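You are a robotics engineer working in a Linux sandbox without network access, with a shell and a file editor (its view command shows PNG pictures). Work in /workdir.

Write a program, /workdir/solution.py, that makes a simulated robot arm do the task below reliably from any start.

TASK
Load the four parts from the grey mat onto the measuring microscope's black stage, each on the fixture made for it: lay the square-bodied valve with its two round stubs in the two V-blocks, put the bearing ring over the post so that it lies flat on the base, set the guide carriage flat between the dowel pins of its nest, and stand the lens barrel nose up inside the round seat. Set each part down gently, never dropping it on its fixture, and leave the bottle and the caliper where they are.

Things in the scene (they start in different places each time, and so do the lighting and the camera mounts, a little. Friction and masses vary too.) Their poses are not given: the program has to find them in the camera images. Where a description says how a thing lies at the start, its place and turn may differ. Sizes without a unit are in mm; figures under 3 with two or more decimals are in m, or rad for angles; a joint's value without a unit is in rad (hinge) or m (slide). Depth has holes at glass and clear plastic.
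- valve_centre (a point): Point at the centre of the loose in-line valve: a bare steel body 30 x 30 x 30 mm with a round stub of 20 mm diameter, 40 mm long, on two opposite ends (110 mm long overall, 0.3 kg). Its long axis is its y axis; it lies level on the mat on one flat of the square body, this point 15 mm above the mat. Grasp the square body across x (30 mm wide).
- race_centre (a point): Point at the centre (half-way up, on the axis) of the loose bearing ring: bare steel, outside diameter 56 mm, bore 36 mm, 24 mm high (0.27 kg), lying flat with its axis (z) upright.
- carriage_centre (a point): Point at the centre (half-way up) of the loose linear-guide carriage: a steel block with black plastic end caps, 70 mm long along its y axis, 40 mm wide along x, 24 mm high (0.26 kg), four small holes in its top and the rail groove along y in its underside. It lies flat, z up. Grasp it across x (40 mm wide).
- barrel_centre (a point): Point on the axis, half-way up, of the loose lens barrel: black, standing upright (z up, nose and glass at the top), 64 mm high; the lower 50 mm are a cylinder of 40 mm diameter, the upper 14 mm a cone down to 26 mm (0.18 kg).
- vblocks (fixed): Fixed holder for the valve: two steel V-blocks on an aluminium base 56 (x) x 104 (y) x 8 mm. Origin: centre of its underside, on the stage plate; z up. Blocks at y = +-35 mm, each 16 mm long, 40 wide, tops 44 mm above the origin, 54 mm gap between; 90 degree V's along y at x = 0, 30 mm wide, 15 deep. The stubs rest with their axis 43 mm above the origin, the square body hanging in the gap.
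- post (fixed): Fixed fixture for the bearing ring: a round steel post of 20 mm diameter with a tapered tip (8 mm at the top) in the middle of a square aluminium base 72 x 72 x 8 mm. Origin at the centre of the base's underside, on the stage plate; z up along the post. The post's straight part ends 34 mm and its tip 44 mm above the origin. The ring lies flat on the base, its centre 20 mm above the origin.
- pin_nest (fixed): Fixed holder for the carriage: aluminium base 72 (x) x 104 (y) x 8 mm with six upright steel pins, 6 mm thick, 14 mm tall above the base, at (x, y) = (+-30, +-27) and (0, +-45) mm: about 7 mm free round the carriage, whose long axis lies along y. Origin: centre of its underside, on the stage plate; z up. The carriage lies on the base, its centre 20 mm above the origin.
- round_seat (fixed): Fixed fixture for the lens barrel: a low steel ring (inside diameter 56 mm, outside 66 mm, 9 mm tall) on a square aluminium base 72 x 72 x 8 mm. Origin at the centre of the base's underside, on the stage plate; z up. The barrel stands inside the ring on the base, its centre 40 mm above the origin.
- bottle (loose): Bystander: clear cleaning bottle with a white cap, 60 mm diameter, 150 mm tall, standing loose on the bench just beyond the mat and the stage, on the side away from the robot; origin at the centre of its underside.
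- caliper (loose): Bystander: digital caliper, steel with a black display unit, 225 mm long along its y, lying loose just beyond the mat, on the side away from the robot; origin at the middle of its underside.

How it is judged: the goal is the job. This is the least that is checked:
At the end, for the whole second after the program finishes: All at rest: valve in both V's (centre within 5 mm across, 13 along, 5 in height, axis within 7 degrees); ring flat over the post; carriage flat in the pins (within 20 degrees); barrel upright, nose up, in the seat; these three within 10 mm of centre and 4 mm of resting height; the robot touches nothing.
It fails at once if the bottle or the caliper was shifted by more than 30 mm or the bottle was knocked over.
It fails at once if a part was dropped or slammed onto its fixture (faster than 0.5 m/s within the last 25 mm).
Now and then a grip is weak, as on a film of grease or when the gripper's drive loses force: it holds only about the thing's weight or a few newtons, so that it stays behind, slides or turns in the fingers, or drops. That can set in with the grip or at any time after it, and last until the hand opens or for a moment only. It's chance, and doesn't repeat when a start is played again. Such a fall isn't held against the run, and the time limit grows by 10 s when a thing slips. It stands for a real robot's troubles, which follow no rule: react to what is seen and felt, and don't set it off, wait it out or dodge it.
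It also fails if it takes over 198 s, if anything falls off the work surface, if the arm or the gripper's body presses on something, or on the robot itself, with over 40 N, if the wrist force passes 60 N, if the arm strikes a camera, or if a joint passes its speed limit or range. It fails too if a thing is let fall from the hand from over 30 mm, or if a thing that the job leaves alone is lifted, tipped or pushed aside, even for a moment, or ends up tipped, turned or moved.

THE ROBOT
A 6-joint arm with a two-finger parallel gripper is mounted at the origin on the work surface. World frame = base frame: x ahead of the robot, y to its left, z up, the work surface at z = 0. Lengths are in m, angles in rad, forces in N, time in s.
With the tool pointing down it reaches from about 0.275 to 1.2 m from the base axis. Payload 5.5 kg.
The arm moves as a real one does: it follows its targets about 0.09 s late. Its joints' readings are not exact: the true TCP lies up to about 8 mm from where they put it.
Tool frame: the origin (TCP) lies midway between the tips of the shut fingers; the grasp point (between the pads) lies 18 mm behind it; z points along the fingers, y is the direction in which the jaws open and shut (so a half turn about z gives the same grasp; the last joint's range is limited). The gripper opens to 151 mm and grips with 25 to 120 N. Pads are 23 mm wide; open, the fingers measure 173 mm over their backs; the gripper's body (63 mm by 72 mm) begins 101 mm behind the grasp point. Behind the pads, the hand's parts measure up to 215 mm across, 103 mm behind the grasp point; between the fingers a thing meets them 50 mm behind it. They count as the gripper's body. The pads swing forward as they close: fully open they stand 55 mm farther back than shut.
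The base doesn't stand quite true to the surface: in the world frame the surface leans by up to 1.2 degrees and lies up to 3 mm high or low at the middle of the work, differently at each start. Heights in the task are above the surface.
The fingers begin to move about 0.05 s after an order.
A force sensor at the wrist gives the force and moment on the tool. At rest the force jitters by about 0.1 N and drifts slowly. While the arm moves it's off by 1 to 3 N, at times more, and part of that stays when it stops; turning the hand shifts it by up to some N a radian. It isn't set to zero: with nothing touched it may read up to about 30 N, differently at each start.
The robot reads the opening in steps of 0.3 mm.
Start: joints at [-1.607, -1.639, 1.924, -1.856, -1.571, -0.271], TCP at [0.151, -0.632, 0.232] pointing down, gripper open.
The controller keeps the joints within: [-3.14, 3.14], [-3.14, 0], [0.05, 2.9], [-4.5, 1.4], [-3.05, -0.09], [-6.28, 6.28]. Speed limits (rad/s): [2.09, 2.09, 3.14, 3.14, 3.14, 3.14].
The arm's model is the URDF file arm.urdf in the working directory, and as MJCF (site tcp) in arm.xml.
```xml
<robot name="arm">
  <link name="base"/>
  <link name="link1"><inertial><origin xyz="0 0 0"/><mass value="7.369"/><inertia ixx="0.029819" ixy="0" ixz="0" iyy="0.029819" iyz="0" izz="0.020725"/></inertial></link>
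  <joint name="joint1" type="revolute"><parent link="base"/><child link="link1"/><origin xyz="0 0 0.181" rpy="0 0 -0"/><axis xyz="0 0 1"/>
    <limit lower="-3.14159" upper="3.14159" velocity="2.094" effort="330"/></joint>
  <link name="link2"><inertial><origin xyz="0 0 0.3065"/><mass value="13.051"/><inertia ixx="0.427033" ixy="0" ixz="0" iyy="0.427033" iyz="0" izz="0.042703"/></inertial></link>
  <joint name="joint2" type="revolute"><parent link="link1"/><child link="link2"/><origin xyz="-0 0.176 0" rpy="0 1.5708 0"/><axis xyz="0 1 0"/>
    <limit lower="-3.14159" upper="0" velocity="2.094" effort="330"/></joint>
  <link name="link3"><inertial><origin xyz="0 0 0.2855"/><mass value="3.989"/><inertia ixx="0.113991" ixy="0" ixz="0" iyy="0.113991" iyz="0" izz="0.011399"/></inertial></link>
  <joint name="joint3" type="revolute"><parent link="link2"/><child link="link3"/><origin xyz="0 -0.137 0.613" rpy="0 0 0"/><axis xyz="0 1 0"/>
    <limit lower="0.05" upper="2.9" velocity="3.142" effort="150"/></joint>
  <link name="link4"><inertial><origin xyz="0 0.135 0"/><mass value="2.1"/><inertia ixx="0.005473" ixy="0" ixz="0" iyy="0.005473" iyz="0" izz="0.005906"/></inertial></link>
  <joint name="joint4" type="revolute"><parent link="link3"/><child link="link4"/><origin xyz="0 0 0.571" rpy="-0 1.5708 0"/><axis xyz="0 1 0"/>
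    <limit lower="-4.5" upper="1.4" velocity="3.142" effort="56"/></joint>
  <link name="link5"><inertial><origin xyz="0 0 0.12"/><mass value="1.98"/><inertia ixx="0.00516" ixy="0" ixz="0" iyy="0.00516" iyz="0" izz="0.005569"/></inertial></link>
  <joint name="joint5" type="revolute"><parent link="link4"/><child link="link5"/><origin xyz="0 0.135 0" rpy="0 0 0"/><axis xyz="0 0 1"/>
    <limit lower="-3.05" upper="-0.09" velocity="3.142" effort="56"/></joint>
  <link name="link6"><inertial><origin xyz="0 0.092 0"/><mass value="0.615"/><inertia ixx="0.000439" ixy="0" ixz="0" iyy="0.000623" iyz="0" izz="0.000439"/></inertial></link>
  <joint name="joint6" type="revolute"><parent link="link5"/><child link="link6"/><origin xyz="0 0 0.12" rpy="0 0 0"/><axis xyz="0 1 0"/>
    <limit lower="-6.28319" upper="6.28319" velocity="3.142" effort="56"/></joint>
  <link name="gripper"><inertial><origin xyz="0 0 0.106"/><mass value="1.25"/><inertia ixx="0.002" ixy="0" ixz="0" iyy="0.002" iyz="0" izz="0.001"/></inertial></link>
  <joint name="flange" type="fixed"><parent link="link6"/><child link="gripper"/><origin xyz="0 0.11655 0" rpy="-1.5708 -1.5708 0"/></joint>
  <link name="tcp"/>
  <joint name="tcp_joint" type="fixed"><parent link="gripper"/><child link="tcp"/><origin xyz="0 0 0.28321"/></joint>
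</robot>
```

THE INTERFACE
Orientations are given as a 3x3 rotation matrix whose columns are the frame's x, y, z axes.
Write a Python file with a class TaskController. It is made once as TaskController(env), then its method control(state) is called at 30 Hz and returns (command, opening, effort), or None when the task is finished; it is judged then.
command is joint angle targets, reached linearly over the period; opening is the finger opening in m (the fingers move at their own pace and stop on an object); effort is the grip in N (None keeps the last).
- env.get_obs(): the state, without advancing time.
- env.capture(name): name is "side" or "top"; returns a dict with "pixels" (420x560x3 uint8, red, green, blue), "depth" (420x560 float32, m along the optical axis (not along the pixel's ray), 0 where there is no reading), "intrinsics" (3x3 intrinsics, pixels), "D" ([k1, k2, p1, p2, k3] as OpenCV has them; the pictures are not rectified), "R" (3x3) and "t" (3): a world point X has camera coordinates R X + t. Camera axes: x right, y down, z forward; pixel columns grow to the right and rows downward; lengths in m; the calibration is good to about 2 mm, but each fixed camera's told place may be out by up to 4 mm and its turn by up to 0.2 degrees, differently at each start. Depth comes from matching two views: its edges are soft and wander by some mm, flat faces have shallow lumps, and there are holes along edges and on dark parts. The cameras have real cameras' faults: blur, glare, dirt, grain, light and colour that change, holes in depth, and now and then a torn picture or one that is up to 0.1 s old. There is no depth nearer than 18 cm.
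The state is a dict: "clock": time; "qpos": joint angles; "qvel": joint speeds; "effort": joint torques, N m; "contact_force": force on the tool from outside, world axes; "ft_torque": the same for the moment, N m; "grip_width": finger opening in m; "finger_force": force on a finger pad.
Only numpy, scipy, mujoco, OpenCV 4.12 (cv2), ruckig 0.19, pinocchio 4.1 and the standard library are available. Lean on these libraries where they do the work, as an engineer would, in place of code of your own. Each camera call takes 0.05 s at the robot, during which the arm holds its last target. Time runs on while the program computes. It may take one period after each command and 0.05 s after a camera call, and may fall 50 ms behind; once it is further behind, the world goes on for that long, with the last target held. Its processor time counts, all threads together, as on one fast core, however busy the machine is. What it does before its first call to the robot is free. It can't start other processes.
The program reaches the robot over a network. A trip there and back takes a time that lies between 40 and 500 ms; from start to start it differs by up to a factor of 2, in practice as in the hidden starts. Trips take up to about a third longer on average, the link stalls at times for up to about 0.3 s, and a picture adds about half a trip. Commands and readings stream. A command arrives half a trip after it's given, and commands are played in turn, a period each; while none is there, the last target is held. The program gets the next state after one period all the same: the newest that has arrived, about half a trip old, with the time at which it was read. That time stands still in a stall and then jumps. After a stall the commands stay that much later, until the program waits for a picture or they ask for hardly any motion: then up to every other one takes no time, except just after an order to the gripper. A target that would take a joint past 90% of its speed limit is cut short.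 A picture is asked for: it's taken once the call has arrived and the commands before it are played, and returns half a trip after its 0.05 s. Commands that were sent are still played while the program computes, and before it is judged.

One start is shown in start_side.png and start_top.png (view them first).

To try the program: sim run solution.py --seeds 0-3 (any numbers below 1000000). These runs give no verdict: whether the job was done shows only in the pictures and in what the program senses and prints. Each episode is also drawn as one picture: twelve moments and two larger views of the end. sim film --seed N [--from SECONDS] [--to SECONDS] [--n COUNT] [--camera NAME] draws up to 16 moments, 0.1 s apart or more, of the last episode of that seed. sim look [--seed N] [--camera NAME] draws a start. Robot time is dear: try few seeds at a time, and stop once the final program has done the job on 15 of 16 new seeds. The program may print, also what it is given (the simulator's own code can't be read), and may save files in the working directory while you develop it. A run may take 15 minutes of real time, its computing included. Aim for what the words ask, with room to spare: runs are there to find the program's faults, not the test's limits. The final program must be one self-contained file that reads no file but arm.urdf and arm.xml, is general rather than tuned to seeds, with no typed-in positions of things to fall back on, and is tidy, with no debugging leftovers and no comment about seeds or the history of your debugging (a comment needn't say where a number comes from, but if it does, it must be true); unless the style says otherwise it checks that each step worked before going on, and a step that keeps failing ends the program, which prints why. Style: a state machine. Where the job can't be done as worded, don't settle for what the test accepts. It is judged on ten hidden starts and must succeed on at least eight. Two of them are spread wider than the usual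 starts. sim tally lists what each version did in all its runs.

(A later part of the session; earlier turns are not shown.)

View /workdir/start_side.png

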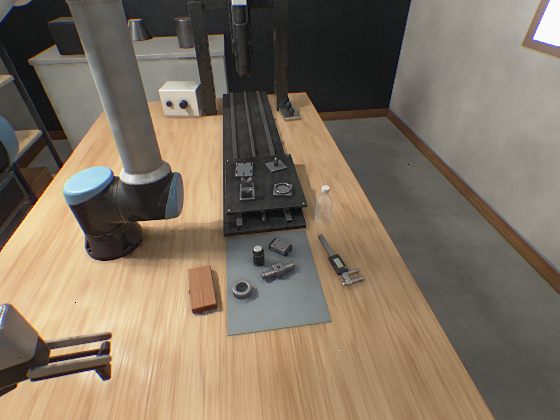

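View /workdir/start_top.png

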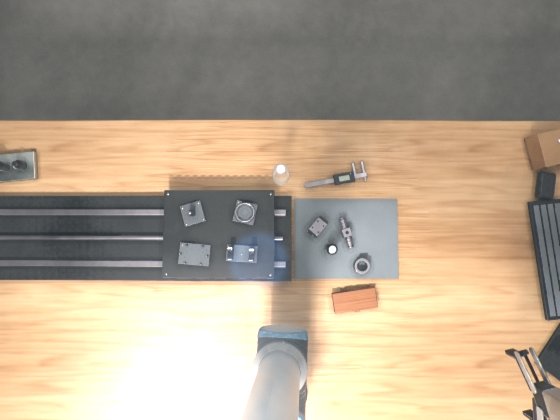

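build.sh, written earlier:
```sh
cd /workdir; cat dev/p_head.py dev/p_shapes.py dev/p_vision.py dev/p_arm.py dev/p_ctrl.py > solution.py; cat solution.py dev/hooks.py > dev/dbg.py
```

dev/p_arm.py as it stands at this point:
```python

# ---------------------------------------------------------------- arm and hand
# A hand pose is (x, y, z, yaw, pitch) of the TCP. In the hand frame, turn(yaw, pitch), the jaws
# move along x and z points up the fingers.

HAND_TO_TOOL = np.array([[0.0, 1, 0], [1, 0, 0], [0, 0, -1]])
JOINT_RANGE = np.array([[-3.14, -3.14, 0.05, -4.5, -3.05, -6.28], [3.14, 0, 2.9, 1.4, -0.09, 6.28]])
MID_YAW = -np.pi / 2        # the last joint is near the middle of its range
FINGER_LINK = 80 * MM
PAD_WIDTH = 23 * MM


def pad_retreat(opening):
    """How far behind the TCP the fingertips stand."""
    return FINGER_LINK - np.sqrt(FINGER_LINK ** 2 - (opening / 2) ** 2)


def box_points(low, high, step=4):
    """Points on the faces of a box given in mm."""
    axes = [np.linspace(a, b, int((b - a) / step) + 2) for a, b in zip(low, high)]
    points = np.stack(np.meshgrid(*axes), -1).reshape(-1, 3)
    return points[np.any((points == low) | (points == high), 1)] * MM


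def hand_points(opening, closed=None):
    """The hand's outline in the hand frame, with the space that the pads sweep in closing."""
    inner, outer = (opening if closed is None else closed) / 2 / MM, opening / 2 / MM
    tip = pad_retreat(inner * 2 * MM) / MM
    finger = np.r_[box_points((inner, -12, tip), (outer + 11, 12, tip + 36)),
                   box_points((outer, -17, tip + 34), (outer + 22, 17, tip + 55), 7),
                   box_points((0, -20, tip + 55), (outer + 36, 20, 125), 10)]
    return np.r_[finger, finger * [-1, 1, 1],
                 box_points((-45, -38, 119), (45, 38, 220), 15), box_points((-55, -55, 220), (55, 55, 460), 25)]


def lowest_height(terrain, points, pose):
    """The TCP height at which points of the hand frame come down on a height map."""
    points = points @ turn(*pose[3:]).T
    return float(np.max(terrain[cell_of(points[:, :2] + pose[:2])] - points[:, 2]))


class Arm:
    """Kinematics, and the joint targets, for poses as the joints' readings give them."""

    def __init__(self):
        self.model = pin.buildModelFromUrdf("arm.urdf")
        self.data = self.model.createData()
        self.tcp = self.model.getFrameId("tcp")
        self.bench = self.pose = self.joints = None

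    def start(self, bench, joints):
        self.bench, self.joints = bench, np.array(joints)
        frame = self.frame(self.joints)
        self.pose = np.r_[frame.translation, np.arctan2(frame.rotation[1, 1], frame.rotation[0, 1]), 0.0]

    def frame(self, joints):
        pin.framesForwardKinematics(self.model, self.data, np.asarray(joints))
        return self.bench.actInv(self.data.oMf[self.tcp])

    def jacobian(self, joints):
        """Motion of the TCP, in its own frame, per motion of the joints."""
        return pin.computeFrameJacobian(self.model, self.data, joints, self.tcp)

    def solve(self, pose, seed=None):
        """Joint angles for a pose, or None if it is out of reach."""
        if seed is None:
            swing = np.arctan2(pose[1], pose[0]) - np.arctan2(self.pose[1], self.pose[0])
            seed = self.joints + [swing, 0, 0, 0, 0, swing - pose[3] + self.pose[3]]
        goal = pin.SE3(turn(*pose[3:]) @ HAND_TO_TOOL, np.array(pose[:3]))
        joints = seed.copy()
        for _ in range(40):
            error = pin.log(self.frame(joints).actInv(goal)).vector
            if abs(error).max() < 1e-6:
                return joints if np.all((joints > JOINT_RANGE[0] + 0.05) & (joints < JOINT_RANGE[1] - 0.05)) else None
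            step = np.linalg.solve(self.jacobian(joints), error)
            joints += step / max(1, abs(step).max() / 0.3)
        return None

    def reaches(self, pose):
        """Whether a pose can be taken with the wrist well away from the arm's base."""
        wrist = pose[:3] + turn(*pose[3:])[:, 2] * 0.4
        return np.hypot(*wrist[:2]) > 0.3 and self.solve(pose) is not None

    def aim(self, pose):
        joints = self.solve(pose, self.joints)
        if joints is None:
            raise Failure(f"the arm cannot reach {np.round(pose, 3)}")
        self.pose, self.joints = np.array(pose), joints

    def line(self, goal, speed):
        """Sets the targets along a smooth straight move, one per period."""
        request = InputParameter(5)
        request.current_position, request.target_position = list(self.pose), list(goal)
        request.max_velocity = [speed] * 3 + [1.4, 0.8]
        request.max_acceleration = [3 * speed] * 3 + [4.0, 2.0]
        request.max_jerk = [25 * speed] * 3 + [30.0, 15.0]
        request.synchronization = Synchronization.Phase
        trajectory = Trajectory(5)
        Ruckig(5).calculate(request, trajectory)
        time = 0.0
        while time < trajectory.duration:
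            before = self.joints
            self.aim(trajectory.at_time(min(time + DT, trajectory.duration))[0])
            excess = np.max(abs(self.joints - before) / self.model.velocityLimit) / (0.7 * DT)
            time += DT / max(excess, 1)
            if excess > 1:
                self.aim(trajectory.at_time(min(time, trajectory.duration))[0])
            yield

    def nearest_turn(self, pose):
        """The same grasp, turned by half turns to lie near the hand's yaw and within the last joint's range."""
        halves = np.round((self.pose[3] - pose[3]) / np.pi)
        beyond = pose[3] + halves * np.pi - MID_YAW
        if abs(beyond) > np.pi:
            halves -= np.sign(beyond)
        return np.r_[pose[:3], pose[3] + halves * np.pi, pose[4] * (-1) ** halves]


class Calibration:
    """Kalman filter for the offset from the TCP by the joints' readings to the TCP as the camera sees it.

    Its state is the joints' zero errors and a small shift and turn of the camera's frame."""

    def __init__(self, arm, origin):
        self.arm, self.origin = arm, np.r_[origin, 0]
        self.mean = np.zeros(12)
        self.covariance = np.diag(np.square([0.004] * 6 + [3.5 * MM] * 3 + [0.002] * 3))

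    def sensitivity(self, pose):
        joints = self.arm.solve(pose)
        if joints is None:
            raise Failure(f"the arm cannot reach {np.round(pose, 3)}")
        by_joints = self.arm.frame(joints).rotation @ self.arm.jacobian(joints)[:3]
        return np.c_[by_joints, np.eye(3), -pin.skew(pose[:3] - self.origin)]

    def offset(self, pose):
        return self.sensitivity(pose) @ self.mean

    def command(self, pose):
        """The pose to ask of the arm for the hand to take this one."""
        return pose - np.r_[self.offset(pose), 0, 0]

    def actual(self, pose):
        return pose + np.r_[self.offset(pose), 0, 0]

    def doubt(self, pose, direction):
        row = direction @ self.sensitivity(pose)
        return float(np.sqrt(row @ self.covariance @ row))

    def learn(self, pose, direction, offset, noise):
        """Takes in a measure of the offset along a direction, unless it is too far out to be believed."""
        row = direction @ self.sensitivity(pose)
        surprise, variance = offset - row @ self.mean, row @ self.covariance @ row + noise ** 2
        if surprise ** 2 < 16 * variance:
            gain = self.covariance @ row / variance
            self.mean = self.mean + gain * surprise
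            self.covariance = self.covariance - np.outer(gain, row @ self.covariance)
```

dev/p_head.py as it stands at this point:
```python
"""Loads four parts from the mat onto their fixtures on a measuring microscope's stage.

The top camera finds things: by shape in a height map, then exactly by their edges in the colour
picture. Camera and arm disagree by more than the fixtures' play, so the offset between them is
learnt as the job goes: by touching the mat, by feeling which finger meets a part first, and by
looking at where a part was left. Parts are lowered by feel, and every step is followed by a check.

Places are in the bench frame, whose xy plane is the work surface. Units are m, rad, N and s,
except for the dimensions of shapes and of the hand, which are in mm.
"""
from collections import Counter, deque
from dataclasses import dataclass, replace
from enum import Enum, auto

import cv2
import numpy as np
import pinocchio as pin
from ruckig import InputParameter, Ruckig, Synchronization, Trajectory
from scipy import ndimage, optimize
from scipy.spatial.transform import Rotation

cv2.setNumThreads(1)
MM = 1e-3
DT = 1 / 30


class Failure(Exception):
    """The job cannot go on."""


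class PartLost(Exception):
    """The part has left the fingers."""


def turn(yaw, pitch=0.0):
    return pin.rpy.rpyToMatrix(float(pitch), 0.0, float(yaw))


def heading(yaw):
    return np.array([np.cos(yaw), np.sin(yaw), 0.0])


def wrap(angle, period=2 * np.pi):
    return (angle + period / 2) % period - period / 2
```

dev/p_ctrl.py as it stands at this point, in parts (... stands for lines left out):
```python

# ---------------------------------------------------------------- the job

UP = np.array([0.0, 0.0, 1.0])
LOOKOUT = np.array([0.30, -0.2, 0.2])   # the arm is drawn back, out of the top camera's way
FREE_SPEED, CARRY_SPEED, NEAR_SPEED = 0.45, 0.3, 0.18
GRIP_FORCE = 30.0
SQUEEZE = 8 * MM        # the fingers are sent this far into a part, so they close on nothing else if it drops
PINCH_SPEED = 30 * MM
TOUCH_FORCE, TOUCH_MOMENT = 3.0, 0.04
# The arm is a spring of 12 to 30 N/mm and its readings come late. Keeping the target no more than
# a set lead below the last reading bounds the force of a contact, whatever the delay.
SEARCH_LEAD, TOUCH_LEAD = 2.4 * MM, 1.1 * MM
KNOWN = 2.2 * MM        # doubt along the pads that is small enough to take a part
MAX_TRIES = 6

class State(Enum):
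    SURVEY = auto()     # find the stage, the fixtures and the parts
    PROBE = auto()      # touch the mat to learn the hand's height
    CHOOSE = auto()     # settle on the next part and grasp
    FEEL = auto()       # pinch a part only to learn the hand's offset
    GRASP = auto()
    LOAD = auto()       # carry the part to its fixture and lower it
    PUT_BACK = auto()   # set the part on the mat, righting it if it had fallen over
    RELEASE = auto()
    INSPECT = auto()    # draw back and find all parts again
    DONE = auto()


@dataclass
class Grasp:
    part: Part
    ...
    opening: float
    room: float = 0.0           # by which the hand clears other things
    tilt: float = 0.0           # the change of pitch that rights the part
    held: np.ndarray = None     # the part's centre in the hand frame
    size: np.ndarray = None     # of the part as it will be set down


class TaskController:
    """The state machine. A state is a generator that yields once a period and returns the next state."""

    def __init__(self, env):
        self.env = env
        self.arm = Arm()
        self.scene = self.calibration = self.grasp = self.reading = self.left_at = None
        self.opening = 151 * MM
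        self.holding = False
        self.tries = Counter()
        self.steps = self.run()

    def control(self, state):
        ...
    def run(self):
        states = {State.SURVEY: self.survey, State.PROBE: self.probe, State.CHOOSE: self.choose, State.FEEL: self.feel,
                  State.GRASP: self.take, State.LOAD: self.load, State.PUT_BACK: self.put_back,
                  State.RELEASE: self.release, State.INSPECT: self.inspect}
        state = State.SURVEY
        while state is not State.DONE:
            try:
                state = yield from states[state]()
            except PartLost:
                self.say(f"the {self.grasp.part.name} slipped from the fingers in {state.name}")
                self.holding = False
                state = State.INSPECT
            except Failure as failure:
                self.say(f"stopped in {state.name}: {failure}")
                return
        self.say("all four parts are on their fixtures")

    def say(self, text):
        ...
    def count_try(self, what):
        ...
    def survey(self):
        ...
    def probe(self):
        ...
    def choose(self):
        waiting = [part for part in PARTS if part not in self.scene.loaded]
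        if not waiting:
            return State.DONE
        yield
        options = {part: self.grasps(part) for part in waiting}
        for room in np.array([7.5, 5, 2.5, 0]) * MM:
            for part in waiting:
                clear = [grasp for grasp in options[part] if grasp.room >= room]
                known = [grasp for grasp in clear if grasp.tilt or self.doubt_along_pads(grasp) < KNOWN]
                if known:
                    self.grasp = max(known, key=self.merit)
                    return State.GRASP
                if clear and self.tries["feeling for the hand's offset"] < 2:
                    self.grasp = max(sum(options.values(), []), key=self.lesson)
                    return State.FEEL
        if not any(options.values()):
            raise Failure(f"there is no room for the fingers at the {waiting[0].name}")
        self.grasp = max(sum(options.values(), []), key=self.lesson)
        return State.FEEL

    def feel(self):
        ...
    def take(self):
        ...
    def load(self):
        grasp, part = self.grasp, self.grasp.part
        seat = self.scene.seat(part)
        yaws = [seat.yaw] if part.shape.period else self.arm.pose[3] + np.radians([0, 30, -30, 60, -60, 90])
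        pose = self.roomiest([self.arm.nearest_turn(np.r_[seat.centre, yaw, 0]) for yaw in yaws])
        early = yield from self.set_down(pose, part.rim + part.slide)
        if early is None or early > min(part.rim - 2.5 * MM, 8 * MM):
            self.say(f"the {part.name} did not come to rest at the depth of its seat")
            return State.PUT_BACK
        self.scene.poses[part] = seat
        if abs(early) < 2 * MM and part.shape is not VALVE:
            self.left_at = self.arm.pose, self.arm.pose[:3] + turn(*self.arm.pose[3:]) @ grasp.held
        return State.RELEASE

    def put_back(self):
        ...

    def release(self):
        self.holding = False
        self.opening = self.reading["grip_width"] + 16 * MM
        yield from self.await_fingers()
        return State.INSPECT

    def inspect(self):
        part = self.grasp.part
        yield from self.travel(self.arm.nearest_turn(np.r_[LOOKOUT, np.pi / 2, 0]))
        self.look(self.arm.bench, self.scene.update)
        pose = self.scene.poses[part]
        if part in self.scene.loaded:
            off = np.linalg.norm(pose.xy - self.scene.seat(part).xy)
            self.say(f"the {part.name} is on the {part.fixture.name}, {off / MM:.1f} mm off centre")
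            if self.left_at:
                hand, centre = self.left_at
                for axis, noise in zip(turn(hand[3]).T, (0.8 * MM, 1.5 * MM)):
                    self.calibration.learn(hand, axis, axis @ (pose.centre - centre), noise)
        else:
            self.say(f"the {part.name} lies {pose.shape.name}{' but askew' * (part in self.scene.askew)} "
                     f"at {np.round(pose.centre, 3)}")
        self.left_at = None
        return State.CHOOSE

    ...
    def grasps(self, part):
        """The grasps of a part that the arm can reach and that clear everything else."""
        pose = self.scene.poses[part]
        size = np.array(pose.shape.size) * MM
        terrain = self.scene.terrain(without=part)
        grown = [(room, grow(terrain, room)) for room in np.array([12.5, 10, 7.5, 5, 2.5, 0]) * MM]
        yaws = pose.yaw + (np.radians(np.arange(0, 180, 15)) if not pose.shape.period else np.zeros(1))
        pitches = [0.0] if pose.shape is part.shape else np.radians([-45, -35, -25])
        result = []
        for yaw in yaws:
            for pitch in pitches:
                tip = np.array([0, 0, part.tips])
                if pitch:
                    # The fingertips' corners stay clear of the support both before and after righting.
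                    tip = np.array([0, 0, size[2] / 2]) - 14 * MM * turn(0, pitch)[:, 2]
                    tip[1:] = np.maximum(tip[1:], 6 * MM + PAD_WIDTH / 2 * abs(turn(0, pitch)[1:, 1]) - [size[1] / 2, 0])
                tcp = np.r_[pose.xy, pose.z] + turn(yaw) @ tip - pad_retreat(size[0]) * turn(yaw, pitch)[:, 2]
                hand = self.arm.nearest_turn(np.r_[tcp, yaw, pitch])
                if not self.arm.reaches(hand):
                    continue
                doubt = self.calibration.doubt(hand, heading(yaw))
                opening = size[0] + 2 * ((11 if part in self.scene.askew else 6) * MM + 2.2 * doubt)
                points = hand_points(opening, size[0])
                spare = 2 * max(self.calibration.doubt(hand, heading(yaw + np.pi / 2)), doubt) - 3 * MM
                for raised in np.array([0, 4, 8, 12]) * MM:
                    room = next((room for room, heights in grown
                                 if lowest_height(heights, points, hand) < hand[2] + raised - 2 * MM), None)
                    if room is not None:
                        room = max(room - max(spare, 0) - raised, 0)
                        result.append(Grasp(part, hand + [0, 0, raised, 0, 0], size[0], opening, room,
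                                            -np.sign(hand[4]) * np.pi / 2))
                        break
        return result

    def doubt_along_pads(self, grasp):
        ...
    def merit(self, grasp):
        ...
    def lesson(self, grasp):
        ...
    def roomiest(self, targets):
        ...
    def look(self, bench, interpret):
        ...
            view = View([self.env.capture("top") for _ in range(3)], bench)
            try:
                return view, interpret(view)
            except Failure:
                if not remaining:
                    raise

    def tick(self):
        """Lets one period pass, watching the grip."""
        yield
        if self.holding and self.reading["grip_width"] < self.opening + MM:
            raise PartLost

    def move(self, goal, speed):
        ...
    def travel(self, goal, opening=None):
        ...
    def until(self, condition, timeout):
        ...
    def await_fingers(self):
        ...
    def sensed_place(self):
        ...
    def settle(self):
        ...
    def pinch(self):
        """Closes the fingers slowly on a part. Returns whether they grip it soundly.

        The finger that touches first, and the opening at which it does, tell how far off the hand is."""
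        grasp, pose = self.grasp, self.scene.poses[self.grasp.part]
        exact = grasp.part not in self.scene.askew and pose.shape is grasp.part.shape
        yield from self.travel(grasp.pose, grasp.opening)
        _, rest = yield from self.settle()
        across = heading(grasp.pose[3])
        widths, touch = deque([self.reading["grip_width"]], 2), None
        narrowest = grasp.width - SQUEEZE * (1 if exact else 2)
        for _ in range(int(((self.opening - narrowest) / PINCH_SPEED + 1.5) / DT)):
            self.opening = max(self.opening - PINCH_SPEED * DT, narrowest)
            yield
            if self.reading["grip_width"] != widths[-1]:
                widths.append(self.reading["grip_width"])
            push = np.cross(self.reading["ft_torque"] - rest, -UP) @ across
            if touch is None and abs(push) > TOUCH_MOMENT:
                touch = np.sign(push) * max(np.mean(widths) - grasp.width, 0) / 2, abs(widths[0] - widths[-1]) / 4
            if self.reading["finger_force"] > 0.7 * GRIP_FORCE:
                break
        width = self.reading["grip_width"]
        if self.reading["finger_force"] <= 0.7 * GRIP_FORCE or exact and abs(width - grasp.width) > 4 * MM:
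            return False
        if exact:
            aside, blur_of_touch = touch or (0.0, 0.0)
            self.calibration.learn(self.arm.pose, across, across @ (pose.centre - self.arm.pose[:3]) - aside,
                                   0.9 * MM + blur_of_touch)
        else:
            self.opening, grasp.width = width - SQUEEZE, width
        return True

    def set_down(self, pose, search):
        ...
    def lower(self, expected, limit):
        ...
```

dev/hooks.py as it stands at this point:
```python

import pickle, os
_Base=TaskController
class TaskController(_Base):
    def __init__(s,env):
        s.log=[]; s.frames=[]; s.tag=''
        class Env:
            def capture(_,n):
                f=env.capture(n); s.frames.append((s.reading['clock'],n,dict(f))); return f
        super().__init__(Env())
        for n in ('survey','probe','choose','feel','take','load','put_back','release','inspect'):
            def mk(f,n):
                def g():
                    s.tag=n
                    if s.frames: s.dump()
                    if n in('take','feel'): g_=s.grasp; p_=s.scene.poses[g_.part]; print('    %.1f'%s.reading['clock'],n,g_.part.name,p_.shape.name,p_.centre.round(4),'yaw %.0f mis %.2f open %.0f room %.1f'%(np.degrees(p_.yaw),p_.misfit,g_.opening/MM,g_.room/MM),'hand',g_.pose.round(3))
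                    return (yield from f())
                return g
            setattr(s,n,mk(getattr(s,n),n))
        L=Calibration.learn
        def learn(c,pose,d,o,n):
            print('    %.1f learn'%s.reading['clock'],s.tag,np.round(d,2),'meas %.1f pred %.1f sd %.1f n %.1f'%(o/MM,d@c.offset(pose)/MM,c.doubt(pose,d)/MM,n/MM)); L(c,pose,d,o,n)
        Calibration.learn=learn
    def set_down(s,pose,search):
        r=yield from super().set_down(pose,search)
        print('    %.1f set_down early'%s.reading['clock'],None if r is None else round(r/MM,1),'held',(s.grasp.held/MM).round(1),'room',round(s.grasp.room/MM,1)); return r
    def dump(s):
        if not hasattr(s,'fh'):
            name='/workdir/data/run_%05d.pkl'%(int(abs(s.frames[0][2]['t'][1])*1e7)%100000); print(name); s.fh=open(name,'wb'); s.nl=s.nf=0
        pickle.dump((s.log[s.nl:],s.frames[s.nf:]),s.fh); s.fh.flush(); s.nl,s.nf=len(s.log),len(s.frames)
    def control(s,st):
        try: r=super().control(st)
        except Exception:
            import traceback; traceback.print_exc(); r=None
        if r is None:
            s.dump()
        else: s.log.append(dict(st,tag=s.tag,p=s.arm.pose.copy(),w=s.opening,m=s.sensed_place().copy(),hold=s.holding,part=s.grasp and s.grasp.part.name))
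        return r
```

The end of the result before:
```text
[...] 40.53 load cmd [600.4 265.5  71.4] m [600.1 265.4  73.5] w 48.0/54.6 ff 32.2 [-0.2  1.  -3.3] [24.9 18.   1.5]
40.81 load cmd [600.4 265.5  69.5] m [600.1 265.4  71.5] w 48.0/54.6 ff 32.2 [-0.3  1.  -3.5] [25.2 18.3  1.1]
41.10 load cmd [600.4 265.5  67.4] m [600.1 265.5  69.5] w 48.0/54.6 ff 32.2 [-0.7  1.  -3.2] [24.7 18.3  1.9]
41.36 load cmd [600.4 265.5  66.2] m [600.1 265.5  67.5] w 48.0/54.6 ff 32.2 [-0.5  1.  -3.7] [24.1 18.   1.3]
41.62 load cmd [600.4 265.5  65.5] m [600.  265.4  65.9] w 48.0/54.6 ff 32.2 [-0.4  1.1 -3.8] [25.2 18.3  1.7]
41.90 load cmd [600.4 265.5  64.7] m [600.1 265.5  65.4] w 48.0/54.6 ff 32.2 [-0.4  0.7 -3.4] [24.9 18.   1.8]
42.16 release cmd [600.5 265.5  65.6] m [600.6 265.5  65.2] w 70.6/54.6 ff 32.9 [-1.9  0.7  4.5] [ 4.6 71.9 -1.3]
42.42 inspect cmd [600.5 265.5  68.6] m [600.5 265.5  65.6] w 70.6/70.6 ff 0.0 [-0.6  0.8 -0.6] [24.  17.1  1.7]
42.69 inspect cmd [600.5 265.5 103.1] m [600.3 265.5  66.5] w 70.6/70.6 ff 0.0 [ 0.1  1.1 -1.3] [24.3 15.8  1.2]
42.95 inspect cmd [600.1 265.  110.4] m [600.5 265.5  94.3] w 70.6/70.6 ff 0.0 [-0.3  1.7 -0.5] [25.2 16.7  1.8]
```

```bash
cd /workdir; cat > dev/ed.py <<'E'
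def sub(fn,*pairs):
    s=open('/workdir/dev/'+fn).read()
    for a,b in zip(pairs[::2],pairs[1::2]):
        assert s.count(a)==1,(s.count(a),a)
        s=s.replace(a,b)
    open('/workdir/dev/'+fn,'w').write(s)
E
cat > /tmp/e.py <<'E'
import sys; sys.path.insert(0,'/workdir/dev')
from ed import sub
sub('p_arm.py',
"a small shift and turn of the camera's frame","a small shift, turn and stretch of the camera's frame",
"np.zeros(12)","np.zeros(14)",
"[0.002] * 3))","[0.002] * 3 + [0.007] * 2))",
"        return np.c_[by_joints, np.eye(3), -pin.skew(pose[:3] - self.origin)]",
"        lever = pose[:3] - self.origin\n        return np.c_[by_joints, np.eye(3), -pin.skew(lever), np.diag(lever)[:, :2]]",
'''along a direction, unless it is too far out to be believed."""''','''along a direction. One that is far out only raises the doubt."""''',
'''row @ self.covariance)

''','''row @ self.covariance)
        else:
            self.covariance[6:8, 6:8] += np.eye(2) * (3 * MM) ** 2

''')
sub('p_head.py',"from collections import Counter, deque","from collections import Counter")
s=open('/workdir/dev/p_ctrl.py').read()
a=s.index("        widths, touch = deque"); b=s.index("    def set_down")
s=s[:a]+'''        narrowest = grasp.width - SQUEEZE * (1 if exact else 2)
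        record = {}
        for _ in range(int(((self.opening - narrowest) / PINCH_SPEED + 1.5) / DT)):
            push = np.cross(self.reading["ft_torque"] - rest, -UP) @ across
            record[self.reading["clock"]] = self.reading["grip_width"] - grasp.width, push
            if self.reading["finger_force"] > 0.7 * GRIP_FORCE:
                break
            self.opening = max(self.opening - PINCH_SPEED * DT, narrowest)
            yield
        width = self.reading["grip_width"]
        if self.reading["finger_force"] <= 0.7 * GRIP_FORCE or exact and abs(width - grasp.width) > 4 * MM:
            return False
        if exact:
            aside, doubt = first_touch(*np.transpose(list(record.values())))
            self.opening = narrowest
            self.calibration.learn(self.arm.pose, across, across @ (pose.centre - self.arm.pose[:3]) - aside, MM + doubt)
        else:
            self.opening, grasp.width = width - SQUEEZE, width
        return True

'''+s[b:]
open('/workdir/dev/p_ctrl.py','w').write(s)
sub('p_ctrl.py',
"TOUCH_FORCE, TOUCH_MOMENT = 3.0, 0.04","TOUCH_FORCE, TOUCH_MOMENT = 3.0, 0.03",
'''class TaskController:''','''def first_touch(gaps, pushes):
    """How far a part lay to one side of closing jaws, and the doubt in that.

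    Takes the jaws' spare opening over time and the moment with which the part pushed back along them."""
    one_sided = gaps > 0.5 * MM
    first = np.argmax((abs(pushes) > TOUCH_MOMENT) | ~one_sided)
    after, before = np.maximum(gaps[[first, max(first - 1, 0)]], 0) / 2
    side = np.clip(pushes[first:][one_sided[first:]].sum() / (4 * TOUCH_MOMENT), -1, 1)
    gap = (before + after) / 2
    return side * gap, (before - after) / 2 + (1 - abs(side)) * gap


class TaskController:''',
'''    INSPECT = auto() ''','''    WITHDRAW = auto()   # rise clear of a part that has dropped
    INSPECT = auto() ''',
"State.RELEASE: self.release, State.INSPECT","State.RELEASE: self.release, State.WITHDRAW: self.withdraw, State.INSPECT",
'''                self.holding = False
                state = State.INSPECT''','''                self.holding = False
                state = State.WITHDRAW''',
'''    def inspect(self):
        part = self.grasp.part
        yield from self.travel(self.arm.nearest_turn(np.r_[LOOKOUT, np.pi / 2, 0]))
        self.look(self.arm.bench, self.scene.update)
''','''    def withdraw(self):
        above = self.arm.pose.copy()
        above[2] = max(above[2], LOOKOUTS[0][2])
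        yield from self.move(above, CARRY_SPEED)
        return State.INSPECT

    def inspect(self):
        part = self.grasp.part
        for lookout in LOOKOUTS:
            yield from self.travel(self.arm.nearest_turn(np.r_[lookout, np.pi / 2, 0]))
            try:
                self.look_until_still()
                break
            except Failure:
                if lookout is LOOKOUTS[-1]:
                    raise
''',
"LOOKOUT = np.array([0.30, -0.2, 0.2])   # the arm is drawn back, out of the top camera's way",
"LOOKOUTS = [(0.30, -0.2, 0.2), (0.15, -0.6, 0.23)]     # places of the hand that leave the top camera a clear view",
'''    def tick(self):''','''    def look_until_still(self):
        """Finds the parts, and again for as long as one that has fallen over may be rolling."""
        for _ in range(8):
            before = dict(self.scene.poses)
            self.look(self.arm.bench, self.scene.update)
            if all(pose.shape is part.shape or np.linalg.norm(pose.xy - before[part].xy) < 3 * MM
                   for part, pose in self.scene.poses.items()):
                return
        raise Failure("a part does not come to rest")

    def tick(self):''',
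"waiting = [part for part in PARTS if part not in self.scene.loaded]",
'waiting = sorted((part for part in PARTS if part not in self.scene.loaded), key=lambda part: self.blocked[part])',
"        self.tries = Counter()\n","        self.tries, self.blocked = Counter(), Counter()\n",
'''depth of its seat")
''','''depth of its seat")
            self.blocked[part] += 1
''',
"< hand[2] + raised - 2 * MM), None)","< hand[2] + raised - 3 * MM), None)",
'''                        room = max(room - max(spare, 0) - raised, 0)
                        result.append(Grasp(part, hand + [0, 0, raised, 0, 0], size[0], opening, room,
                                            -np.sign(hand[4]) * np.pi / 2))''',
'''                        room = max(room - max(spare, 0), 0)
                        result.append(Grasp(part, hand + [0, 0, raised, 0, 0], size[0], opening + max(room - 3 * MM, 0),
                                            max(room - raised, 0), -np.sign(hand[4]) * np.pi / 2))''')
sub('hooks.py',"'release','inspect')","'release','withdraw','inspect')",
"n/MM)); L(c,pose,d,o,n)","n/MM)); s.frames.append((0,'learn',(s.tag,s.grasp and s.grasp.part.name,d@c.sensitivity(pose),o,n,pose.copy(),d))); L(c,pose,d,o,n)")
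E
python3 /tmp/e.py; sh dev/build.sh; rm data/run_*; sim run dev/dbg.py --seeds 3-8 | grep -v drawn
```

```text
seed 3: ran (106.88 s, 0.91 s of it while the program computed)
  peaks (forces smoothed over 0.04 s; joint_speed as a share of its limit): {'wrist_N': 53.44, 'joint_speed': 0.7}
  printed:
    /workdir/data/run_48402.pkl
        13.2 learn probe [0. 0. 1.] meas 7.7 pred 0.0 sd 4.7 n 0.5
        13.7 feel carriage flat [ 0.4663 -0.3483  0.0146] yaw 70 mis 0.06 open 76 room 6.0 hand [ 0.466 -0.348  0.004 -1.926  0.   ]
        18.2 learn feel [-0.35 -0.94  0.  ] meas 3.1 pred 1.8 sd 4.7 n 1.3
        18.8 feel valve level [ 0.4971 -0.2263  0.0176] yaw 86 mis 0.05 open 51 room 4.2 hand [ 0.497 -0.226  0.005 -1.647  0.   ]
        22.4 learn feel [-0.08 -1.    0.  ] meas 3.9 pred 3.1 sd 1.8 n 1.2
        23.0 take ring flat [ 0.6174 -0.2471  0.0146] yaw 0 mis 0.12 open 90 room 7.6 hand [ 6.17e-01 -2.47e-01  2.00e-03 -2.88e+00  0.00e+00]
        28.0 learn take [-0.97 -0.26  0.  ] meas -4.4 pred -1.9 sd 3.9 n 1.3
        42.7 set_down early 2.2 held [ 0.  -0.8 13.1] room 7.6
    [ 45.3 s] the ring is on the post, 3.2 mm off centre
        47.0 take valve level [ 0.4972 -0.2276  0.0176] yaw 86 mis 0.03 open 56 room 12.5 hand [ 0.497 -0.228  0.005 -1.647  0.   ]
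        50.3 learn take [-0.08 -1.    0.  ] meas 3.7 pred 3.8 sd 1.0 n 1.7
        61.3 set_down early 1.6 held [-0.  -0.  12.5] room 12.5
    [ 63.9 s] the valve is on the V-blocks, 1.2 mm off centre
        65.5 take barrel upright [ 0.5126 -0.1367  0.0346] yaw 0 mis 0.04 open 68 room 12.4 hand [ 0.513 -0.137  0.015 -3.665  0.   ]
        69.5 learn take [-0.87  0.5   0.  ] meas -6.3 pred -6.3 sd 1.6 n 1.6
        80.3 set_down early 1.3 held [ 0.  -0.  19.6] room 12.4
    [ 82.8 s] the barrel is on the round seat, 1.4 mm off centre
        82.8 learn inspect [-0.87  0.5   0.  ] meas -5.1 pred -5.5 sd 2.0 n 0.8
        82.8 learn inspect [-0.5  -0.87 -0.  ] meas -2.9 pred -1.8 sd 2.4 n 1.5
        84.3 take carriage flat [ 0.4664 -0.3491  0.0146] yaw 69 mis 0.02 open 65 room 12.5 hand [ 0.466 -0.349  0.004 -1.931  0.   ]
        89.4 learn take [-0.35 -0.94  0.  ] meas 2.0 pred 3.1 sd 0.9 n 1.3
        101.2 set_down early 2.6 held [ 0.  -0.1 10.6] room 12.5
    [104.0 s] the carriage is on the pin nest, 3.0 mm off centre
    [104.0 s] all four parts are on their fixtures
seed 4: ran (105.83 s, 0.86 s of it while the program computed)
  peaks (forces smoothed over 0.04 s; joint_speed as a share of its limit): {'wrist_N': 33.25, 'joint_speed': 0.7}
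  printed:
    /workdir/data/run_18122.pkl
        10.1 learn probe [0. 0. 1.] meas -1.8 pred 0.0 sd 4.7 n 0.5
        10.7 feel carriage flat [ 0.6016 -0.2361  0.0145] yaw 85 mis 0.06 open 76 room 5.9 hand [ 0.602 -0.236  0.004 -1.662  0.   ]
        15.2 learn feel [-0.09 -1.    0.  ] meas -0.4 pred -0.4 sd 4.8 n 1.7
        15.8 feel valve level [ 0.4373 -0.1743  0.0175] yaw 165 mis 0.05 open 65 room 6.7 hand [ 0.437 -0.174  0.005 -0.268  0.   ]
        20.7 learn feel [ 0.96 -0.26  0.  ] meas 2.8 pred -0.7 sd 4.4 n 1.4
        21.4 take ring flat [ 0.5911 -0.3249  0.0145] yaw 0 mis 0.19 open 85 room 11.8 hand [ 0.591 -0.325  0.001  0.262  0.   ]
        25.8 learn take [0.97 0.26 0.  ] meas 2.9 pred 2.5 sd 1.8 n 1.1
        41.7 set_down early -0.3 held [-0.  -0.  13.1] room 11.8
    [ 44.5 s] the ring is on the post, 4.4 mm off centre
        44.5 learn inspect [0.97 0.26 0.  ] meas 4.8 pred 2.4 sd 2.7 n 0.8
        44.5 learn inspect [-0.26  0.97  0.  ] meas 3.4 pred 0.8 sd 3.9 n 1.5
        46.0 take valve level [ 0.4406 -0.175   0.0175] yaw 164 mis 0.04 open 56 room 12.5 hand [ 0.441 -0.175  0.005 -0.279  0.   ]
        50.4 learn take [ 0.96 -0.28  0.  ] meas 2.0 pred 2.8 sd 1.0 n 1.3
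        60.8 set_down early 0.4 held [ 0.  -0.1 12.4] room 12.5
    [ 63.2 s] the valve is on the V-blocks, 1.9 mm off centre
        64.9 take barrel upright [ 0.4652 -0.289   0.0345] yaw 0 mis 0.05 open 68 room 12.2 hand [ 0.465 -0.289  0.015  1.571  0.   ]
        68.4 learn take [0. 1. 0.] meas -0.1 pred 0.1 sd 1.6 n 1.7
        81.4 set_down early -0.6 held [ 0.  -0.  19.5] room 12.2
    [ 83.7 s] the barrel is on the round seat, 1.6 mm off centre
        83.7 learn inspect [0. 1. 0.] meas 4.0 pred 2.9 sd 1.0 n 0.8
        83.7 learn inspect [-1.  0.  0.] meas -4.6 pred -3.5 sd 0.6 n 1.5
        85.3 take carriage flat [ 0.6016 -0.2354  0.0145] yaw 82 mis 0.02 open 66 room 12.5 hand [ 0.602 -0.235  0.004  1.432  0.   ]
        89.0 learn take [0.14 0.99 0.  ] meas 1.2 pred 1.2 sd 0.9 n 2.0
        100.1 set_down early 0.7 held [ 0.  -0.  10.5] room 12.5
    [102.8 s] the carriage is on the pin nest, 0.5 mm off centre
        102.8 learn inspect [0.93 0.38 0.  ] meas 4.8 pred 5.1 sd 1.0 n 0.8
        102.8 learn inspect [-0.38  0.93  0.  ] meas 3.0 pred 3.4 sd 0.9 n 1.5
    [102.8 s] all four parts are on their fixtures
seed 5: ran (100.17 s, 1.03 s of it while the program computed)
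  peaks (forces smoothed over 0.04 s; joint_speed as a share of its limit): {'wrist_N': 30.92, 'joint_speed': 0.7}
  printed:
    /workdir/data/run_38278.pkl
        8.9 learn probe [0. 0. 1.] meas 3.2 pred 0.0 sd 4.6 n 0.5
        9.5 feel carriage flat [ 0.5313 -0.3665  0.0144] yaw 161 mis 0.03 open 75 room 5.7 hand [ 0.531 -0.367  0.004 -3.469  0.   ]
        13.4 learn feel [-0.95  0.32  0.  ] meas -2.1 pred -1.1 sd 4.5 n 1.4
        14.0 feel valve level [ 0.5801 -0.2245  0.0174] yaw 42 mis 0.07 open 64 room 7.7 hand [ 0.58  -0.225  0.005 -2.416  0.   ]
        18.4 learn feel [-0.75 -0.66  0.  ] meas 0.0 pred -0.7 sd 3.9 n 1.3
        18.9 take ring flat [ 0.4455 -0.1444  0.0144] yaw 0 mis 0.17 open 85 room 11.4 hand [ 4.460e-01 -1.440e-01  1.000e-03 -1.309e+00  0.000e+00]
        23.3 learn take [ 0.26 -0.97  0.  ] meas 3.3 pred 2.2 sd 2.1 n 1.3
        35.0 set_down early 0.0 held [-0.  -0.1 13.1] room 11.4
    [ 37.2 s] the ring is on the post, 2.8 mm off centre
        37.2 learn inspect [ 0.26 -0.97 -0.  ] meas -0.2 pred 2.2 sd 2.8 n 0.8
        37.2 learn inspect [0.97 0.26 0.  ] meas 3.0 pred 2.0 sd 2.3 n 1.5
        38.5 take valve level [ 0.58   -0.2242  0.0174] yaw 42 mis 0.06 open 56 room 12.5 hand [ 0.58  -0.224  0.005 -2.417  0.   ]
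        41.9 learn take [-0.75 -0.66  0.  ] meas -1.6 pred 0.1 sd 1.0 n 1.5
        51.2 set_down early 0.8 held [ 0.   0.1 12.4] room 12.5
    [ 53.8 s] the valve is on the V-blocks, 0.6 mm off centre
        55.2 take barrel upright [ 0.5533 -0.0946  0.0344] yaw 0 mis 0.03 open 65 room 12.5 hand [ 0.553 -0.095  0.015 -4.712  0.   ]
        58.6 learn take [-0.  1.  0.] meas -1.0 pred -1.2 sd 0.7 n 1.7
        68.1 set_down early 0.2 held [-0.   0.  19.6] room 12.5
    [ 70.4 s] the barrel is on the round seat, 1.6 mm off centre
        70.4 learn inspect [-0.  1.  0.] meas 2.3 pred 0.7 sd 0.9 n 0.8
        70.4 learn inspect [-1. -0. -0.] meas -2.7 pred -3.2 sd 1.4 n 1.5
        71.6 take carriage flat [ 0.5334 -0.3666  0.0144] yaw 161 mis 0.03 open 66 room 12.5 hand [ 0.533 -0.367  0.004 -3.476  0.   ]
        75.3 learn take [-0.94  0.33  0.  ] meas -2.7 pred -2.7 sd 1.0 n 1.6
    [ 76.8 s] the carriage slipped from the fingers in LOAD
    [ 78.9 s] the carriage lies flat at [ 0.527 -0.326  0.014]
        80.1 take carriage flat [ 0.5267 -0.3263  0.0144] yaw 34 mis 0.02 open 66 room 12.5 hand [ 0.527 -0.326  0.004 -2.543  0.   ]
        84.4 learn take [-0.83 -0.56  0.  ] meas 0.1 pred 0.1 sd 1.0 n 1.7
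        94.7 set_down early 0.3 held [ 0.  -0.  10.6] room 12.5
    [ 97.5 s] the carriage is on the pin nest, 2.8 mm off centre
        97.5 learn inspect [-0.95 -0.31 -0.  ] meas -4.6 pred -3.9 sd 1.4 n 0.8
        97.5 learn inspect [ 0.31 -0.95  0.  ] meas 0.3 pred -2.3 sd 0.9 n 1.5
    [ 97.5 s] all four parts are on their fixtures
seed 6: ran (109.02 s, 1.05 s of it while the program computed)
  peaks (forces smoothed over 0.04 s; joint_speed as a share of its limit): {'wrist_N': 34.63, 'joint_speed': 0.7}
  printed:
    /workdir/data/run_90230.pkl
        10.9 learn probe [0. 0. 1.] meas 0.8 pred 0.0 sd 4.7 n 0.5
        11.5 feel valve level [ 0.5961 -0.313   0.0175] yaw 150 mis 0.05 open 65 room 6.0 hand [ 0.596 -0.313  0.005 -3.658  0.   ]
        16.6 learn feel [-0.87  0.49  0.  ] meas -4.3 pred -0.3 sd 4.6 n 1.3
        17.2 feel carriage flat [ 0.5379 -0.1696  0.0145] yaw 166 mis 0.05 open 63 room 6.7 hand [ 0.538 -0.17   0.004 -3.381  0.   ]
        21.2 learn feel [-0.97  0.24  0.  ] meas -3.8 pred -3.8 sd 1.6 n 1.5
        21.9 take ring flat [ 0.4523 -0.3245  0.0145] yaw 0 mis 0.14 open 90 room 7.6 hand [ 4.520e-01 -3.240e-01  1.000e-03 -2.356e+00  0.000e+00]
        26.9 learn take [-0.71 -0.71  0.  ] meas 2.5 pred -0.3 sd 4.0 n 1.2
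        42.8 set_down early 3.7 held [-0.  -0.7 13.1] room 7.6
    [ 45.5 s] the ring is on the post, 6.0 mm off centre
        47.3 take valve level [ 0.6    -0.3143  0.0175] yaw 150 mis 0.04 open 56 room 12.4 hand [ 0.6   -0.314  0.005 -0.518  0.   ]
        51.5 learn take [ 0.87 -0.49  0.  ] meas 4.2 pred 4.2 sd 1.0 n 1.4
        62.3 set_down early 1.5 held [-0.  -0.  12.4] room 12.4
    [ 64.9 s] the valve is on the V-blocks, 3.8 mm off centre
        66.7 take barrel upright [ 0.4367 -0.2457  0.0345] yaw 0 mis 0.05 open 68 room 12.5 hand [ 0.437 -0.246  0.015  1.571  0.   ]
        70.3 learn take [0. 1. 0.] meas -3.6 pred -4.7 sd 1.4 n 1.3
        82.8 set_down early 0.6 held [-0.  -0.  19.5] room 12.5
    [ 85.2 s] the barrel is on the round seat, 3.9 mm off centre
        85.2 learn inspect [0. 1. 0.] meas 1.9 pred -1.9 sd 3.7 n 0.8
        85.2 learn inspect [-1.  0.  0.] meas -2.2 pred -3.4 sd 2.0 n 1.5
        87.0 take carriage flat [ 0.5381 -0.1693  0.0145] yaw 167 mis 0.02 open 65 room 12.5 hand [ 0.538 -0.169  0.004 -0.228  0.   ]
        91.3 learn take [ 0.97 -0.23  0.  ] meas 3.9 pred 3.1 sd 0.7 n 1.3
        103.0 set_down early 0.3 held [-0.  -0.  10.5] room 12.5
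    [105.8 s] the carriage is on the pin nest, 1.3 mm off centre
        105.8 learn inspect [0.96 0.26 0.  ] meas 2.8 pred 3.9 sd 1.6 n 0.8
        105.8 learn inspect [-0.26  0.96  0.  ] meas 1.6 pred 2.7 sd 1.3 n 1.5
    [105.8 s] all four parts are on their fixtures
seed 7: ran (121.23 s, 1.31 s of it while the program computed)
  peaks (forces smoothed over 0.04 s; joint_speed as a share of its limit): {'wrist_N': 33.6, 'joint_speed': 0.7}
  printed:
    /workdir/data/run_26874.pkl
        9.5 learn probe [0. 0. 1.] meas 4.2 pred 0.0 sd 4.7 n 0.5
        10.1 feel carriage flat [ 0.5793 -0.1678  0.0143] yaw 50 mis 0.04 open 75 room 6.0 hand [ 0.579 -0.168  0.004 -2.261  0.   ]
        14.2 learn feel [-0.64 -0.77  0.  ] meas 1.6 pred -0.2 sd 4.5 n 1.3
        14.7 feel valve level [ 0.4674 -0.2284  0.0173] yaw 27 mis 0.08 open 54 room 6.5 hand [ 0.467 -0.228  0.005 -2.671  0.   ]
        18.2 learn feel [-0.89 -0.45  0.  ] meas 1.5 pred 0.9 sd 2.0 n 3.7
        18.7 take ring flat [ 0.479  -0.3387  0.0143] yaw 0 mis 0.16 open 91 room 6.7 hand [ 4.790e-01 -3.390e-01  1.000e-03 -3.927e+00  0.000e+00]
        23.3 learn take [-0.71  0.71  0.  ] meas -7.1 pred -1.5 sd 4.4 n 1.2
        35.6 set_down early 0.9 held [ 0.  -0.5 13. ] room 6.7
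    [ 38.2 s] the ring is on the post, 2.6 mm off centre
        38.2 learn inspect [-0.71  0.71  0.  ] meas -2.8 pred -5.0 sd 4.1 n 0.8
        38.2 learn inspect [-0.71 -0.71 -0.  ] meas 0.1 pred -2.5 sd 3.2 n 1.5
        39.4 take valve level [ 0.4713 -0.2264  0.0173] yaw 26 mis 0.05 open 57 room 12.5 hand [ 0.471 -0.226  0.005 -2.679  0.   ]
        43.9 learn take [-0.9  -0.45  0.  ] meas -0.6 pred -0.2 sd 1.3 n 4.2
        52.6 set_down early 1.4 held [ 0.  -0.  12.4] room 12.5
    [ 54.8 s] the valve is on the V-blocks, 3.5 mm off centre
        56.1 take barrel upright [ 0.613  -0.3581  0.0343] yaw 0 mis 0.09 open 68 room 12.5 hand [ 0.613 -0.358  0.015 -4.712  0.   ]
        59.7 learn take [-0.  1.  0.] meas -3.4 pred -5.5 sd 1.4 n 1.3
        71.0 set_down early 7.7 held [-0.   0.3 19.6] room 12.5
    [ 71.0 s] the barrel did not come to rest at the depth of its seat
        82.0 set_down early 7.1 held [-0.   0.3 19.6] room 12.5
    [ 84.0 s] the barrel lies upright at [ 0.539 -0.275  0.034]
        85.1 take carriage flat [ 0.5804 -0.1662  0.0143] yaw 51 mis 0.02 open 65 room 12.5 hand [ 0.58  -0.166  0.004 -2.252  0.   ]
        89.7 learn take [-0.63 -0.78  0.  ] meas -2.2 pred 1.0 sd 0.9 n 1.3
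        97.8 set_down early 1.1 held [ 0.  -0.3 10.6] room 12.5
    [100.4 s] the carriage is on the pin nest, 3.2 mm off centre
        100.4 learn inspect [-1.   -0.01 -0.  ] meas -5.4 pred -3.1 sd 0.9 n 0.8
        100.4 learn inspect [ 0.01 -1.    0.  ] meas 0.3 pred 1.8 sd 0.8 n 1.5
        101.5 take barrel upright [ 0.539  -0.2752  0.0343] yaw 0 mis 0.05 open 65 room 12.5 hand [ 0.539 -0.275  0.015 -1.571  0.   ]
        104.9 learn take [ 0. -1.  0.] meas 3.6 pred 4.2 sd 0.8 n 1.5
        116.1 set_down early 1.4 held [ 0.   0.  19.6] room 12.5
    [118.8 s] the barrel is on the round seat, 2.6 mm off centre
        118.8 learn inspect [ 0. -1. -0.] meas -1.7 pred 0.7 sd 1.1 n 0.8
        118.8 learn inspect [1. 0. 0.] meas 3.8 pred 4.2 sd 1.2 n 1.5
    [118.8 s] all four parts are on their fixtures
seed 8: ran (107.22 s, 1.23 s of it while the program computed)
  peaks (forces smoothed over 0.04 s; joint_speed as a share of its limit): {'wrist_N': 33.6, 'joint_speed': 0.7}
  printed:
    /workdir/data/run_92397.pkl
        14.8 learn probe [0. 0. 1.] meas 8.6 pred 0.0 sd 4.6 n 0.5
        15.4 feel valve level [ 0.481  -0.3306  0.0177] yaw 14 mis 0.06 open 62 room 3.4 hand [ 0.481 -0.331  0.005 -2.893  0.   ]
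        19.4 learn feel [-0.97 -0.25  0.  ] meas 0.3 pred -1.5 sd 4.4 n 1.3
        20.0 feel carriage flat [ 0.539  -0.2561  0.0147] yaw 98 mis 0.07 open 73 room 0.0 hand [ 0.539 -0.256  0.004 -1.44   0.   ]
        25.0 learn feel [ 0.13 -0.99  0.  ] meas 6.2 pred 3.0 sd 4.7 n 1.3
        25.7 take ring flat [ 0.5405 -0.1283  0.0147] yaw 0 mis 0.16 open 84 room 12.3 hand [ 0.541 -0.128  0.002 -1.571  0.   ]
        29.9 learn take [ 0. -1.  0.] meas 4.3 pred 5.1 sd 1.5 n 1.3
        43.8 set_down early 1.4 held [ 0.  -0.1 13.1] room 12.3
    [ 46.5 s] the ring is on the post, 1.3 mm off centre
        46.5 learn inspect [ 0. -1. -0.] meas 2.4 pred 1.1 sd 3.3 n 0.8
        46.5 learn inspect [1. 0. 0.] meas 3.3 pred 3.3 sd 2.6 n 1.5
        48.1 take valve level [ 0.4799 -0.3301  0.0177] yaw 14 mis 0.04 open 57 room 12.5 hand [ 0.48  -0.33   0.005 -2.905  0.   ]
        52.2 learn take [-0.97 -0.23  0.  ] meas 0.1 pred 0.0 sd 1.1 n 1.3
        62.9 set_down early 1.5 held [ 0.  -0.  12.5] room 12.5
    [ 65.6 s] the valve is on the V-blocks, 0.8 mm off centre
        67.2 take barrel upright [ 0.5775 -0.3388  0.0347] yaw 0 mis 0.06 open 66 room 12.5 hand [ 0.577 -0.339  0.015 -4.712  0.   ]
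        71.0 learn take [-0.  1.  0.] meas -6.1 pred -5.4 sd 1.1 n 1.3
        83.8 set_down early 1.2 held [ 0.   0.1 19.6] room 12.5
    [ 86.4 s] the barrel is on the round seat, 1.2 mm off centre
        86.4 learn inspect [-0.  1.  0.] meas -2.0 pred -2.6 sd 0.9 n 0.8
        86.4 learn inspect [-1. -0. -0.] meas -1.8 pred -3.2 sd 1.6 n 1.5
        88.1 take carriage flat [ 0.5397 -0.2585  0.0147] yaw 96 mis 0.03 open 65 room 12.5 hand [ 5.400e-01 -2.580e-01  4.000e-03 -4.603e+00  0.000e+00]
        91.7 learn take [-0.11  0.99  0.  ] meas -4.7 pred -5.8 sd 0.7 n 1.3
        101.7 set_down early 1.3 held [-0.  -0.  10.6] room 12.5
    [104.2 s] the carriage is on the pin nest, 0.9 mm off centre
        104.2 learn inspect [-0.97 -0.25 -0.  ] meas -1.9 pred -1.4 sd 1.0 n 0.8
        104.2 learn inspect [ 0.25 -0.97  0.  ] meas 3.8 pred 3.8 sd 0.5 n 1.5
    [104.2 s] all four parts are on their fixtures
6 run
```

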